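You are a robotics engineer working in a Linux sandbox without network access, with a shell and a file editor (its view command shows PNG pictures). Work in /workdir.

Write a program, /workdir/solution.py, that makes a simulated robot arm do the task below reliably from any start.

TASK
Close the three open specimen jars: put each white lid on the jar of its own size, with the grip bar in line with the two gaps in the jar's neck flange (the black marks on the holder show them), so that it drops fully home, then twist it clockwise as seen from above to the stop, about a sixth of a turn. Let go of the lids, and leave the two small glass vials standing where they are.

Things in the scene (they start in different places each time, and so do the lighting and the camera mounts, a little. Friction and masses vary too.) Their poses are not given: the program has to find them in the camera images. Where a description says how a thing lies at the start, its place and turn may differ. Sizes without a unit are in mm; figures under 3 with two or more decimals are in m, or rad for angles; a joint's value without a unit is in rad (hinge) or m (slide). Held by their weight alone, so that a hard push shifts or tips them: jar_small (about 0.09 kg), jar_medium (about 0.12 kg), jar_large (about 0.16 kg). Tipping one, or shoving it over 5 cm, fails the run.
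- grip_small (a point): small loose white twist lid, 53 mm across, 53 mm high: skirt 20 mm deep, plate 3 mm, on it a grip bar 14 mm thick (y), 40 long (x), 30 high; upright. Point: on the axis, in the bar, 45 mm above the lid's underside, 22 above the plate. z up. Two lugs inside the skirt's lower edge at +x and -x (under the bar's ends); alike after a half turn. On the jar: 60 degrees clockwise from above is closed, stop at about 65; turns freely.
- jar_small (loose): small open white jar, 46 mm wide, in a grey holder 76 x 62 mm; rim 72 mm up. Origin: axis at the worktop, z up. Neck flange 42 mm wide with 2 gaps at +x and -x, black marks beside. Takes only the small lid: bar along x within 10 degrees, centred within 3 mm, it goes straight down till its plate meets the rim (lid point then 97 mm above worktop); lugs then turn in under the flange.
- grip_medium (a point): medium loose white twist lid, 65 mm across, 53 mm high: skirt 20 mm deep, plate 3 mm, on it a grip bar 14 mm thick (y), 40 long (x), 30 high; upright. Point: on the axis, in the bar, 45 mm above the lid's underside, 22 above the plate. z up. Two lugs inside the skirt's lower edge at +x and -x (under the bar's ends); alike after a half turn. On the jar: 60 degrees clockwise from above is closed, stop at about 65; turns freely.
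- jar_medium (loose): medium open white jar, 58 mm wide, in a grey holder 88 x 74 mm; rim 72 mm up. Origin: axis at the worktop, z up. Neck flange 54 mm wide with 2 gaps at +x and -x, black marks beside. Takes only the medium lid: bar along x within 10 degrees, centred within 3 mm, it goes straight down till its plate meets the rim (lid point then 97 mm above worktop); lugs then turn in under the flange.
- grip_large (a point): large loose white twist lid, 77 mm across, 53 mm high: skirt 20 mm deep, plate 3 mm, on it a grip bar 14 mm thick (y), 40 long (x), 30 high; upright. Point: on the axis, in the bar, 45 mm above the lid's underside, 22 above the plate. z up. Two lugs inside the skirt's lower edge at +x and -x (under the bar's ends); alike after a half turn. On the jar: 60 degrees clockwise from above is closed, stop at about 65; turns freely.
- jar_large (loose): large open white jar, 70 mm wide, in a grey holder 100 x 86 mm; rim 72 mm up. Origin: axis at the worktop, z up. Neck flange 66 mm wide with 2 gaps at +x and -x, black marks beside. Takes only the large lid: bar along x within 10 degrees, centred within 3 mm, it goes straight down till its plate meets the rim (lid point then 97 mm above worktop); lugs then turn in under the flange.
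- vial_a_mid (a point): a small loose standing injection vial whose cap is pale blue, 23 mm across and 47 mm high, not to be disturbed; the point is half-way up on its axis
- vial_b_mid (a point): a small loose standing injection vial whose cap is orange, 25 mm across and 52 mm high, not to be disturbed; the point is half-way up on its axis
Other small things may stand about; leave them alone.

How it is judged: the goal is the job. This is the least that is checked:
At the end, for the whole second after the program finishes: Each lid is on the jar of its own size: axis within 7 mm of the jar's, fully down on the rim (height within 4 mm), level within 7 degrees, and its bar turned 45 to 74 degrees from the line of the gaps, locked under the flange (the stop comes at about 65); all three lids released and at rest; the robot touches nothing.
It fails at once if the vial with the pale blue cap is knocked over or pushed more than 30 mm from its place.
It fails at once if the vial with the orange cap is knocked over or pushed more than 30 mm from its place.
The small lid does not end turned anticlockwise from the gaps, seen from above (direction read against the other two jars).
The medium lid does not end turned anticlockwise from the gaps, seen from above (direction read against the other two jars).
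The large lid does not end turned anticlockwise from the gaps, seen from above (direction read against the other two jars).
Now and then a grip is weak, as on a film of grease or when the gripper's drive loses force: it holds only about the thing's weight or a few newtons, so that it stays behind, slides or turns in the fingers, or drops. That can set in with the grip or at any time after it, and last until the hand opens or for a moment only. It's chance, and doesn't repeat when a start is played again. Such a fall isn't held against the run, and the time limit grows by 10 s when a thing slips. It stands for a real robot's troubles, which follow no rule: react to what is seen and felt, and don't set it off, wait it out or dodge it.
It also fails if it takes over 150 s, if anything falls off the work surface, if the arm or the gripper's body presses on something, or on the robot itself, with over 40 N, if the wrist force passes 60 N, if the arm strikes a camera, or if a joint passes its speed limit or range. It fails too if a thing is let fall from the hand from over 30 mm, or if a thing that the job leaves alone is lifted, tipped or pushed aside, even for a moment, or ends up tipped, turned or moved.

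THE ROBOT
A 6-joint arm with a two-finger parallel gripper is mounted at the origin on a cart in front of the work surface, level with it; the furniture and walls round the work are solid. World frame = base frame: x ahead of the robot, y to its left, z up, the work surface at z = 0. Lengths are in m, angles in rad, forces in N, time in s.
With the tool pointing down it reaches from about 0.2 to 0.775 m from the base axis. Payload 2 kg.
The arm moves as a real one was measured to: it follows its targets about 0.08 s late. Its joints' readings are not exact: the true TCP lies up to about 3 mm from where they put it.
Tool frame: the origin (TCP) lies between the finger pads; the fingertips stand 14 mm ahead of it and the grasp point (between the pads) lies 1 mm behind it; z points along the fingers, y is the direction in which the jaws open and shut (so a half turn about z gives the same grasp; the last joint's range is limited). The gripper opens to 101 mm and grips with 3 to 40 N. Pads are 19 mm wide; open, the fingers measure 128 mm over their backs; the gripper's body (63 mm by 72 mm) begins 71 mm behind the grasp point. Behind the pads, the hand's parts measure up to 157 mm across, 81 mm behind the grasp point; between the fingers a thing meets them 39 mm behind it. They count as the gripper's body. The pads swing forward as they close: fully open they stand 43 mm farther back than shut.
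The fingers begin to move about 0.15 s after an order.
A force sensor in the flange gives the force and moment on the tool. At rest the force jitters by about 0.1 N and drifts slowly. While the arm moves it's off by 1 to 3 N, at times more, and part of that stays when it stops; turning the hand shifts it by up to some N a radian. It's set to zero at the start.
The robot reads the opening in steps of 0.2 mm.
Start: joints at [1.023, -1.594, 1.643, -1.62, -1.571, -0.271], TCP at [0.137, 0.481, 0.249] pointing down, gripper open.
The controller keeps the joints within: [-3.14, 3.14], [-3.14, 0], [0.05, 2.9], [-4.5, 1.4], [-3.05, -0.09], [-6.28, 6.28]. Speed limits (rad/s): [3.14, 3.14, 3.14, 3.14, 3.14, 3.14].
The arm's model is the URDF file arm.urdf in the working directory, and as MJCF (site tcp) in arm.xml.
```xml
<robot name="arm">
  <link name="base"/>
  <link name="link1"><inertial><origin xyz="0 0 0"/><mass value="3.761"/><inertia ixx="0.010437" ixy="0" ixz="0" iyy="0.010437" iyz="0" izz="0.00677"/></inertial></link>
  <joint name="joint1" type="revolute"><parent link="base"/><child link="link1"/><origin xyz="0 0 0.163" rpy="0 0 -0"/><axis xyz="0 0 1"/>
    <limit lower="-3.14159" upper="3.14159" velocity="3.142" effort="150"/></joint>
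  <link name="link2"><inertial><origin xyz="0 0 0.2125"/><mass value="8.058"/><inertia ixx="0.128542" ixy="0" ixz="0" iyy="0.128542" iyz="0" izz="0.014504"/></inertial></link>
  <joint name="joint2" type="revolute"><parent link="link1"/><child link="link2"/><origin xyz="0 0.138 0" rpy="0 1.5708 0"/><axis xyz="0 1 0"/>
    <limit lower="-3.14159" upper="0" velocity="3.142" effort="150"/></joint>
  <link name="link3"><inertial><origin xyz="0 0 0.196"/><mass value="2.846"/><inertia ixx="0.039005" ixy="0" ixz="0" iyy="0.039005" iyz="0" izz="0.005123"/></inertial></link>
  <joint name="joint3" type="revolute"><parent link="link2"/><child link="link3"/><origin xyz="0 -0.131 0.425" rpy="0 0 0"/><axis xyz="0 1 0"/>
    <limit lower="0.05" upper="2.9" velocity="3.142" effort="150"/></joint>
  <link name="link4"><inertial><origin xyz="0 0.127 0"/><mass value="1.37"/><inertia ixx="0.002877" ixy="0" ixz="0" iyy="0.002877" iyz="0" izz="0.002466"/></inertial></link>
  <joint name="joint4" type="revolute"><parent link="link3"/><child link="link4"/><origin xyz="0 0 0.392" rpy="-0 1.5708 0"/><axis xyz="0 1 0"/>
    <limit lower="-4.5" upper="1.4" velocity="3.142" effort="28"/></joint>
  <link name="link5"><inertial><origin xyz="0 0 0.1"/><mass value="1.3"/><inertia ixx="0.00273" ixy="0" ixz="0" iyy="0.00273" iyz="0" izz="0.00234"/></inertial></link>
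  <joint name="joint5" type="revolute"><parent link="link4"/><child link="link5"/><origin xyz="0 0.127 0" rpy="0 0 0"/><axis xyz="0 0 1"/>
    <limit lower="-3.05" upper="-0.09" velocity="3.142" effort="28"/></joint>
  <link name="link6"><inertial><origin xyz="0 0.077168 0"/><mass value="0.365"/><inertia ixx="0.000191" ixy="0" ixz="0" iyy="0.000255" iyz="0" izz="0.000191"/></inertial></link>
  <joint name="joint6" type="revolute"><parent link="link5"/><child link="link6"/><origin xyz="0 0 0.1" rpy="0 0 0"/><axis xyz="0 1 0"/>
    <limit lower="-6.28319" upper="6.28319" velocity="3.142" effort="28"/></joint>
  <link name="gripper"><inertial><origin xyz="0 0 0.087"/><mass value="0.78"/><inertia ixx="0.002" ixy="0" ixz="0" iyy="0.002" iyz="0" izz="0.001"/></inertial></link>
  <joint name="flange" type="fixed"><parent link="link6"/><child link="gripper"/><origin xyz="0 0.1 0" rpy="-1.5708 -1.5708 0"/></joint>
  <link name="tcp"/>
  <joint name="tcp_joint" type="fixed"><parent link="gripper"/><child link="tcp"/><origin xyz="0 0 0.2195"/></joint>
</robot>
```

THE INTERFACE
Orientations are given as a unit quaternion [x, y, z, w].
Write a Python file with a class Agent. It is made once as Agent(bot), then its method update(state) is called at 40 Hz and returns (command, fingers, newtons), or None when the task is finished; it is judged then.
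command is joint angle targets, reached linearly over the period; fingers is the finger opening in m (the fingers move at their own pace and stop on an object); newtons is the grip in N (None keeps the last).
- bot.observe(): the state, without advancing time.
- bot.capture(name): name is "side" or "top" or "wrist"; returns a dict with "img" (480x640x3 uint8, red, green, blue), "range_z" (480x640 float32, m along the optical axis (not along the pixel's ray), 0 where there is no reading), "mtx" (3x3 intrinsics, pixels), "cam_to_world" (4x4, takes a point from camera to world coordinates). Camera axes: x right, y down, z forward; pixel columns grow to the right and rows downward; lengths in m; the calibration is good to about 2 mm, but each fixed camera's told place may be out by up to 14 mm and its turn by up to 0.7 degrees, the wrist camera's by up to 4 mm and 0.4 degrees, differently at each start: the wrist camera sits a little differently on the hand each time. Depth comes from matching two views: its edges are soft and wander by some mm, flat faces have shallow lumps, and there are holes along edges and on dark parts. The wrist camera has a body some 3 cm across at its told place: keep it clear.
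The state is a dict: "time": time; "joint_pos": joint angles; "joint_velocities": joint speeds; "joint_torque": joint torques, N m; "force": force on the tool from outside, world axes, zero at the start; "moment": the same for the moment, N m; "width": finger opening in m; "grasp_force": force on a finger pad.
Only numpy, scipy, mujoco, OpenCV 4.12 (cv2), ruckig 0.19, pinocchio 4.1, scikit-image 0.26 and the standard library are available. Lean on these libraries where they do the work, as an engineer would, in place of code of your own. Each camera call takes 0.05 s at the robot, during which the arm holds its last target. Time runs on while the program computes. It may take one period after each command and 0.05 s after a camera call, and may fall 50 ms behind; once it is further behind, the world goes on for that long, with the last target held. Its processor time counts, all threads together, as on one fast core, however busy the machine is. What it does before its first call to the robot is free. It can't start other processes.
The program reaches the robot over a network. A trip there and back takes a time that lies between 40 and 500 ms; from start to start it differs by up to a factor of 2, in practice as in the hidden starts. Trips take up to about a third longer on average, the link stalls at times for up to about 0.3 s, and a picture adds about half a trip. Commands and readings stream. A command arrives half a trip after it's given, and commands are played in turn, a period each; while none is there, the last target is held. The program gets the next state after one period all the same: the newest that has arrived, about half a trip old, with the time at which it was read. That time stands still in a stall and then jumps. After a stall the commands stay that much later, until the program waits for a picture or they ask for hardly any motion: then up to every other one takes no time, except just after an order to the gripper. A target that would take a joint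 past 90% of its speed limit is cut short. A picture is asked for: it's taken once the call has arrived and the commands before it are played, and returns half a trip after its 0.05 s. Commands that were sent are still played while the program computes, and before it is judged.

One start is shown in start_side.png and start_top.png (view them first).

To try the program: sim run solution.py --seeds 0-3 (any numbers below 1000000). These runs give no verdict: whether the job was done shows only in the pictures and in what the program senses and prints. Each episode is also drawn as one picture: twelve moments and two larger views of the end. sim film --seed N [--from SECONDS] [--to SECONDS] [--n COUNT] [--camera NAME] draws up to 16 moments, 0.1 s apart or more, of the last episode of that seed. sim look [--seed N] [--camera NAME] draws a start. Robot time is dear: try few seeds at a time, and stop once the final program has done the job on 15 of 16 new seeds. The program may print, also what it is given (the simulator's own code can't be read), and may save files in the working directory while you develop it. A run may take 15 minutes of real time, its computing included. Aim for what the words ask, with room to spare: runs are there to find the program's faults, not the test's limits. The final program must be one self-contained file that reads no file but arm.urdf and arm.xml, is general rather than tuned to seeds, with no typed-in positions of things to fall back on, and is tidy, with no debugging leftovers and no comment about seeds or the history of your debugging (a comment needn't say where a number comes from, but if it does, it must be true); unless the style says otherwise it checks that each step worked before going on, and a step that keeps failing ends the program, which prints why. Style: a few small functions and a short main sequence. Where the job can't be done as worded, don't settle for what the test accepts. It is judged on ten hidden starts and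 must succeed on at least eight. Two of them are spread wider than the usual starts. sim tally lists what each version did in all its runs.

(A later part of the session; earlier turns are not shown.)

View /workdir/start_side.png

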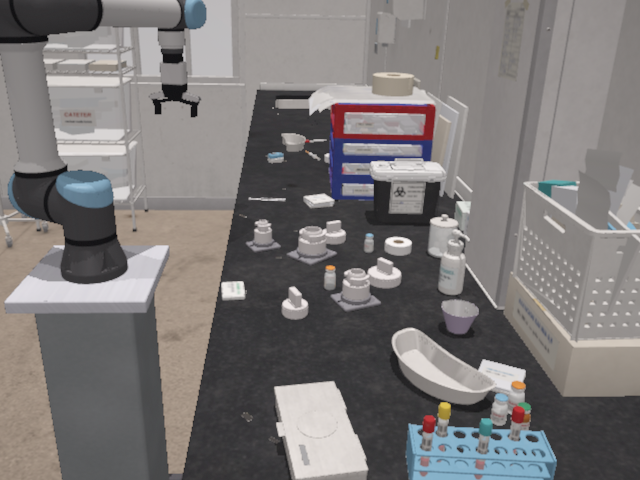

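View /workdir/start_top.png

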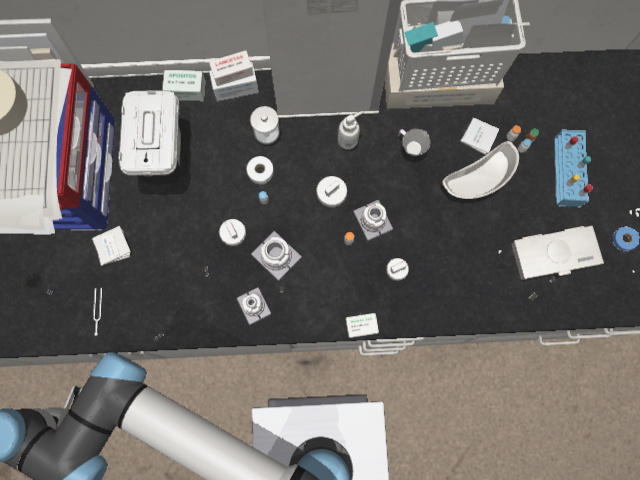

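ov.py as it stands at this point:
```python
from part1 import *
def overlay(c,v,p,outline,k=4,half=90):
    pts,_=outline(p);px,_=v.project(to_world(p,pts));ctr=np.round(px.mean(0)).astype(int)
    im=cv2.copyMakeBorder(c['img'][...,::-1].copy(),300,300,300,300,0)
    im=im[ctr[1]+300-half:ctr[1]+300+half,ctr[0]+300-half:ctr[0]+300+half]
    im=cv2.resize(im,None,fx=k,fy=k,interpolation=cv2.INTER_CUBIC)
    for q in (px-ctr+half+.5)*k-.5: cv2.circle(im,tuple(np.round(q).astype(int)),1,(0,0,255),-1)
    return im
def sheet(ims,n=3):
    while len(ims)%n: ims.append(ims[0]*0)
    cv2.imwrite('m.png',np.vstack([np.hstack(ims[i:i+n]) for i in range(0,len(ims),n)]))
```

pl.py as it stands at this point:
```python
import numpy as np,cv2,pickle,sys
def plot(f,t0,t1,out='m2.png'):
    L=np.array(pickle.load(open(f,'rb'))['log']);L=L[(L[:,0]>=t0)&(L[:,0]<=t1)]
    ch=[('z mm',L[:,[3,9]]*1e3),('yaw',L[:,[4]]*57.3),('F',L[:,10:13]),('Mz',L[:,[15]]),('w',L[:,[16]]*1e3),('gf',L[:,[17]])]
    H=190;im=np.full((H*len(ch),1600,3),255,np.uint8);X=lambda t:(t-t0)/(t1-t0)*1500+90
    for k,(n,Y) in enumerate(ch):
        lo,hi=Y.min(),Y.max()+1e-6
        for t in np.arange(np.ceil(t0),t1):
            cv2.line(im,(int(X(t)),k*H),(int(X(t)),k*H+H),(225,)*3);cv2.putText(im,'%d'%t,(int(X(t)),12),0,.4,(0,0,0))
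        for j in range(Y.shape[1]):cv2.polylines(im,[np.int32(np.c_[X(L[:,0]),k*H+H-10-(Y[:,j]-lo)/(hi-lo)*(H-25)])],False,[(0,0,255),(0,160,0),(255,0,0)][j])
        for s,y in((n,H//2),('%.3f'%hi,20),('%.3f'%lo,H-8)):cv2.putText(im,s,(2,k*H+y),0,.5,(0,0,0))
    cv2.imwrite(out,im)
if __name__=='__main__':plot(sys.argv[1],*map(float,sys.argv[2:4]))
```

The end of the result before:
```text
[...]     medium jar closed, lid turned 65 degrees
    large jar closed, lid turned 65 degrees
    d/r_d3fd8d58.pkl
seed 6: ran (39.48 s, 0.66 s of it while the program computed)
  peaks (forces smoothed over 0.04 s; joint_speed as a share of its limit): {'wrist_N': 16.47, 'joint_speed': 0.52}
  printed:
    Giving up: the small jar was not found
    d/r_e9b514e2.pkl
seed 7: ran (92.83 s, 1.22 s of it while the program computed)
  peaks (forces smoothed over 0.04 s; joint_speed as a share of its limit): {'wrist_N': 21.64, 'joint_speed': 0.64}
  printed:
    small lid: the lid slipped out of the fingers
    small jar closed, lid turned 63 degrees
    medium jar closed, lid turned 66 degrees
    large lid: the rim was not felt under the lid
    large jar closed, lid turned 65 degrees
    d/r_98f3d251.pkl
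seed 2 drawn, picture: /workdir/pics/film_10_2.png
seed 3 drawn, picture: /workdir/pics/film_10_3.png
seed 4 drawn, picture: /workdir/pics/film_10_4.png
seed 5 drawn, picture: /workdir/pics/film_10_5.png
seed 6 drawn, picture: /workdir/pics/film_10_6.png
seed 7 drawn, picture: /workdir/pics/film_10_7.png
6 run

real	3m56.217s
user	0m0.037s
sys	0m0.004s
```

```bash
cd /workdir; cat d/r_e9b514e2.txt; echo; head -45 d/r_38524a69.txt; echo; grep -v edge d/r_98f3d251.txt;  echo; grep -v edge d/r_d3fd8d58.txt | sed -n 20,50p; python3 -c "
from ov import *
import pickle
L=pickle.load(open('d/r_e9b514e2.pkl','rb'))['shots']
sheet([c['img'][...,::-1] for c in L],4)"
```

View /workdir/m.png

```text
  0.33 > calibrate_camera
  4.47      edge [-0.12  0.38  0.    0.    0.    0.  ] 1.0
  4.47    find_lid shot 1 [ 596.04 -162.25   -0.02  151.28   -0.11    0.53]
  6.66      edge [-0.13 -0.    0.    0.    0.    0.  ] 0.98
  6.66    find_lid shot 2 [ 595.06 -164.14   -0.04  149.47   -0.84    0.13]
  6.66 < calibrate_camera None [-0.47  1.43  0.  ]
  6.66 > close_jar
  8.86      edge [-1.21 -0.45  0.    0.07  0.    0.  ] 0.9
  8.86    find_jar shot 3 [454.23 146.86   0.    20.07   0.     0.  ]
 11.24      edge [-0.24  0.23  0.    0.    0.    0.  ] 0.99
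 11.24    find_lid shot 4 [ 596.38 -163.68   -0.16  150.44   -0.      0.65]
 11.24 > grasp
 15.67 < grasp None 
 15.67 > carry
 19.74 < carry None 
 19.74 > seat
 19.74 > measure_hold
 20.43      edge [-0.86 -0.37  0.    0.    0.    0.  ] 0.67
 20.43    find_held_lid shot 5 [ 454.1   147.65  127.08 -157.49   -0.06    0.27]
 20.43 < measure_hold (array([ -0.15,  -0.79, -42.92]), 0.0) 
 24.52 < seat (array([ -0.15,  -0.79, -42.92]), 0.0) 
 24.52 > twist
 27.18 < twist None 
 29.77    find_jar shot 6 None
 29.77      edge [-0.15  1.19  0.    0.    0.    0.  ] 0.94
 29.77    find_lid shot 6 [453.86 148.25  52.06 132.77  -0.47   0.02]
 32.03    find_jar shot 7 None
 33.79    find_jar shot 8 None
 36.12      edge [0. 0. 0. 0. 0. 0.] 0.0
 36.12    find_jar shot 9 None
 37.97      edge [0. 0. 0. 0. 0. 0.] 0.0
 37.97    find_jar shot 10 None

  0.47 > calibrate_camera
  4.15      edge [-0.3   0.15  0.    0.    0.    0.  ] 0.97
  4.15    find_lid shot 1 [682.35 203.47  -0.   144.46   0.16   0.68]
  6.50      edge [ 0.55 -0.1   0.    0.    0.    0.  ] 0.92
  6.50    find_lid shot 2 [678.14 204.69   0.1  147.45   0.03   0.14]
  6.50 < calibrate_camera None [ 3.1 -0.1  0. ]
  6.50 > close_jar
  9.00      edge [-0.65  0.3   0.   -0.32  0.    0.  ] 0.9
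  9.00    find_jar shot 3 [564.58 -65.43   0.     3.68   0.     0.  ]
 11.29      edge [-0.51 -0.11  0.    0.    0.    0.  ] 0.98
 11.29    find_lid shot 4 [679.7  201.98   0.   147.22  -0.03   0.27]
 11.29 > grasp
 15.86 < grasp None 
 15.86 > carry
 19.50 < carry None 
 19.50 > seat
 19.50 > measure_hold
 20.35      edge [-0.87 -0.23  0.    0.    0.    0.  ] 0.68
 20.35    find_held_lid shot 5 [ 566.37  -64.35  127.46 -175.44    0.22   -0.43]
 20.35 < measure_hold (array([ -1.86,  -0.96, -42.54]), 0.0) 
 27.87      edge [0.87 1.11 0.   3.73 0.   0.  ] 0.89
 27.87    find_jar shot 6 [564.45 -65.32   0.     3.73   0.     0.  ]
 27.87      edge [-0.77  0.32  0.    0.    0.    0.  ] 0.72
 27.87    find_lid shot 6 [ 563.53  -65.55   52.18 -177.88    0.3    -0.42]
 27.87 > grasp
 31.71 < grasp None 
 31.71 > twist
 34.28 < twist None 
 36.86      edge [-0.6   1.41  0.    1.4   0.    0.  ] 0.93
 36.86    find_jar shot 7 [564.85 -64.91   0.     1.4    0.     0.  ]
 36.86      edge [-0.49  1.03  0.    0.    0.    0.  ] 0.92
 36.86    find_lid shot 7 [564.73 -63.42  52.29 118.29  -0.14  -0.25]
 36.86 < close_jar None 
 36.86 > close_jar
 39.18      edge [ 0.73 -0.88  0.    0.63  0.    0.  ] 0.96
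 39.18    find_jar shot 8 [ 575.76 -317.83    0.     36.64    0.      0.  ]
 41.09      edge [-0.15  0.34  0.    0.    0.    0.  ] 0.96
 41.09    find_lid shot 9 [ 462.11 -192.22    0.07  122.73    0.15    0.31]
 41.09 > grasp
 45.63 < grasp None 
 45.63 > carry
 48.79 < carry None 
 48.79 > seat
 48.79 > measure_hold
 49.52      edge [-0.91 -0.64  0.    0.    0.    0.  ] 0.72

  0.31 > calibrate_camera
  3.86    find_lid shot 1 [ 503.97  319.85   -0.31 -167.25   -0.49    1.19]
  6.05    find_lid shot 2 [ 504.47  321.49   -0.32 -167.26   -0.31   -0.2 ]
  6.05 < calibrate_camera None [-0.41 -1.14  0.  ]
  6.05 > close_jar
  8.48    find_jar shot 3 [428.6   20.73   0.    47.69   0.     0.  ]
 10.65    find_lid shot 4 [ 503.39  320.99   -0.16 -168.23   -0.35    0.49]
 10.65 > grasp
 15.00 < grasp None 
 15.00 > carry
 19.48    find_jar shot 5 [428.63  20.41   0.    48.06   0.     0.  ]
 19.48    find_lid shot 5 None
 21.64    find_lid shot 6 [ 503.33  321.58   -0.04 -166.62   -0.02    0.16]
 21.64 > grasp
 25.86 < grasp None 
 25.86 > carry
 29.78 < carry None 
 29.78 > seat
 29.78 > measure_hold
 30.42    find_held_lid shot 7 [ 428.86   20.24  126.42 -131.95   -0.36    0.29]
 30.42 < measure_hold (array([ -0.03,   0.29, -43.58]), 0.0) 
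 34.73 < seat (array([ -0.03,   0.29, -43.58]), 0.0) 
 34.73 > twist
 37.30 < twist None 
 39.85    find_jar shot 8 [428.28  21.39   0.    45.7    0.     0.  ]
 39.85    find_lid shot 8 [427.67  21.78  51.79 162.39   0.24   0.23]
 39.85 < close_jar None 
 39.85 > close_jar
 41.89    find_jar shot 9 [601.7  170.17   0.    32.7    0.     0.  ]
 44.62    find_lid shot 10 [ 530.06 -237.25   -0.12  151.89   -0.1     0.18]
 44.62 > grasp
 48.58 < grasp None 
 48.58 > carry
 52.93 < carry None 
 52.93 > seat
 52.93 > measure_hold
 53.53    find_held_lid shot 11 [ 601.67  170.91  126.62 -145.45   -0.05    0.23]
 53.53 < measure_hold (array([ -0.38,  -0.64, -43.38]), 0.0) 
 57.92 < seat (array([ -0.38,  -0.64, -43.38]), 0.0) 
 57.92 > twist
 60.52 < twist None 
 63.19    find_jar shot 12 [601.41 170.1    0.    31.99   0.     0.  ]
 63.19    find_lid shot 12 [600.88 170.97  51.86 146.25   0.1    0.13]
 63.19 < close_jar None 
 63.19 > close_jar
 65.03    find_jar shot 13 [639.99  -2.97   0.     3.56   0.     0.  ]
 66.89    find_lid shot 14 [ 653.11 -185.22   -0.14   97.82    0.04    0.19]
 66.89 > grasp
 71.58 < grasp None 
 71.58 > carry
 74.62 < carry None 
 74.62 > seat
 74.62 > measure_hold
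 75.28    find_held_lid shot 15 [ 641.19   -2.04  126.92 -175.68    0.06   -0.16]
 75.28 < measure_hold (array([ -1.25,  -0.85, -43.08]), 0.0) 
 82.47    find_jar shot 16 [639.25  -2.96   0.     3.34   0.     0.  ]
 82.47    find_lid shot 16 [ 639.31   -3.3    51.8  -177.43    0.      0.28]
 82.47 > grasp
 86.13 < grasp None 
 86.13 > twist
 88.78 < twist None 
 91.27    find_jar shot 17 [639.52  -2.87   0.     2.74   0.     0.  ]
 91.27    find_lid shot 17 [639.48  -2.24  51.86 117.77   0.13   0.05]
 91.27 < close_jar None 

 32.35    find_lid shot 6 [382.99 296.56  51.96 114.99  -0.07   0.01]
 32.35 < close_jar None 
 32.35 > close_jar
 34.62    find_jar shot 7 [613.21 142.18   0.    48.69   0.     0.  ]
 37.11    find_lid shot 8 [ 388.14 -241.89    0.01   74.26    0.24    0.35]
 37.11 > grasp
 41.94 < grasp None 
 41.94 > carry
 46.59    find_jar shot 9 [612.92 142.33   0.    48.85   0.     0.  ]
 46.59    find_lid shot 9 None
 49.12    find_lid shot 10 [ 389.43 -242.46    0.08   73.36    0.31    0.1 ]
 49.12 > grasp
 53.86 < grasp None 
 53.86 > carry
 58.54 < carry None 
 58.54 > seat
 58.54 > measure_hold
 59.10    find_held_lid shot 11 [ 613.84  143.64  126.91 -128.92    0.08   -0.52]
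 59.10 < measure_hold (array([ -1.59,  -0.17, -43.09]), 0.0) 
 63.17 < seat (array([ -1.59,  -0.17, -43.09]), 0.0) 
 63.17 > twist
 65.76 < twist None 
 68.20    find_jar shot 12 [613.   142.64   0.    47.33   0.     0.  ]
 68.20    find_lid shot 12 [612.   143.32  52.   162.27   0.21   0.05]
 68.20 < close_jar None 
 68.20 > close_jar
 70.28    find_jar shot 13 [525.78 325.45   0.     4.23   0.     0.  ]
 72.38    find_lid shot 14 [433.38  41.06   0.02  47.39  -0.11   0.18]
 72.38 > grasp
 76.47 < grasp None 
 76.47 > carry
```

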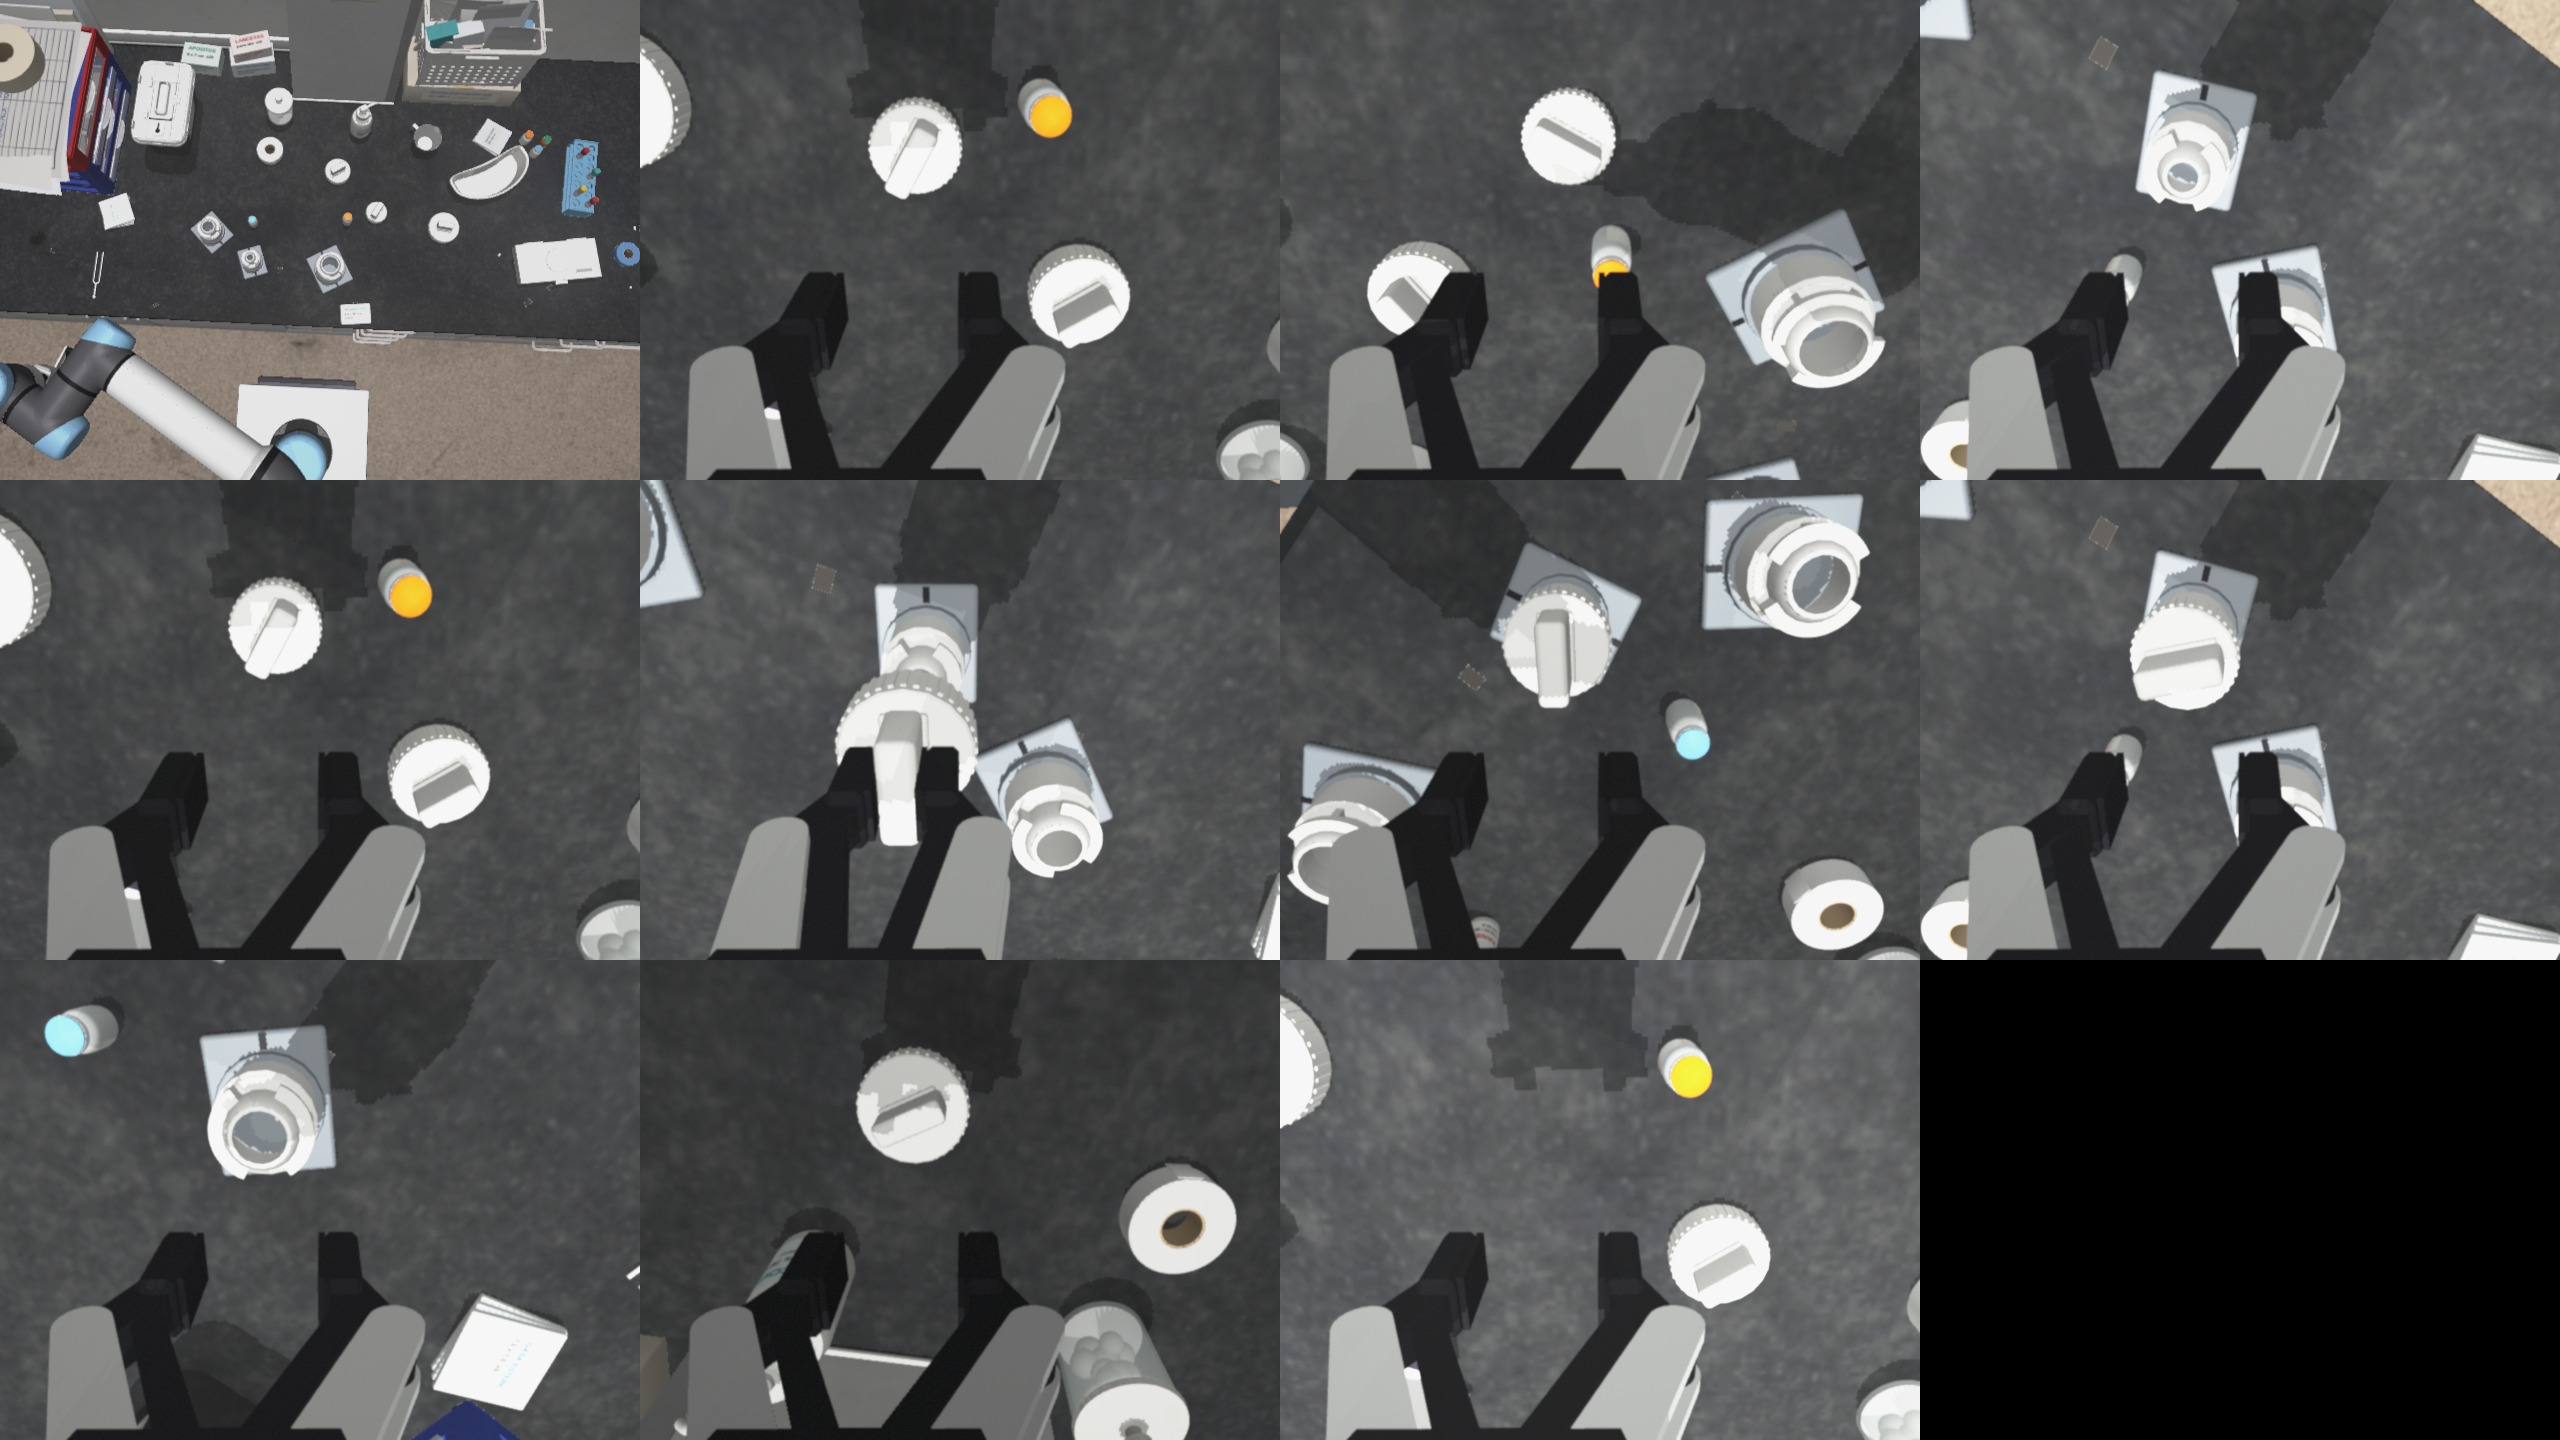

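```bash
cd /workdir; python3 -c "
from pl import *
plot('d/r_38524a69.pkl',14,28,'a.png');plot('d/r_98f3d251.pkl',70,84,'b.png');plot('d/r_98f3d251.pkl',13,19,'c.png');plot('d/r_d3fd8d58.pkl',40,46,'e.png')
r=lambda f:cv2.imread(f)
cv2.imwrite('m2.png',cv2.resize(np.vstack([np.hstack([r('a.png'),r('b.png')]),np.hstack([r('c.png'),r('e.png')])]),None,fx=.65,fy=.65,interpolation=cv2.INTER_AREA))"; grep -h "< measure" d/r*.txt
```

View /workdir/m2.png

```text
 19.61 < measure_hold (array([ -0.16,  -1.13, -42.6 ]), 0.0) 
 44.14 < measure_hold (array([ -0.21,   0.39, -42.75]), 0.0) 
 69.48 < measure_hold (array([ -0.66,  -0.6 , -42.75]), 0.0) 
 20.35 < measure_hold (array([ -1.86,  -0.96, -42.54]), 0.0) 
 49.52 < measure_hold (array([ -0.65,  -0.04, -42.85]), 0.0) 
 73.28 < measure_hold (array([ -0.4 ,  -0.41, -42.7 ]), 0.0) 
 30.42 < measure_hold (array([ -0.03,   0.29, -43.58]), 0.0) 
 53.53 < measure_hold (array([ -0.38,  -0.64, -43.38]), 0.0) 
 75.28 < measure_hold (array([ -1.25,  -0.85, -43.08]), 0.0) 
 23.32 < measure_hold (array([ -0.57,  -1.28, -43.15]), 0.0) 
 59.10 < measure_hold (array([ -1.59,  -0.17, -43.09]), 0.0) 
 80.67 < measure_hold (array([  0.51,  -0.99, -42.97]), 0.0) 
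 21.98 < measure_hold (array([  0.41,  -0.61, -42.48]), 0.0) 
 47.88 < measure_hold (array([  0.34,  -1.54, -42.5 ]), 0.0) 
 72.88 < measure_hold (array([ -0.55,  -0.99, -44.85]), 0.0) 
 20.43 < measure_hold (array([ -0.15,  -0.79, -42.92]), 0.0)
```

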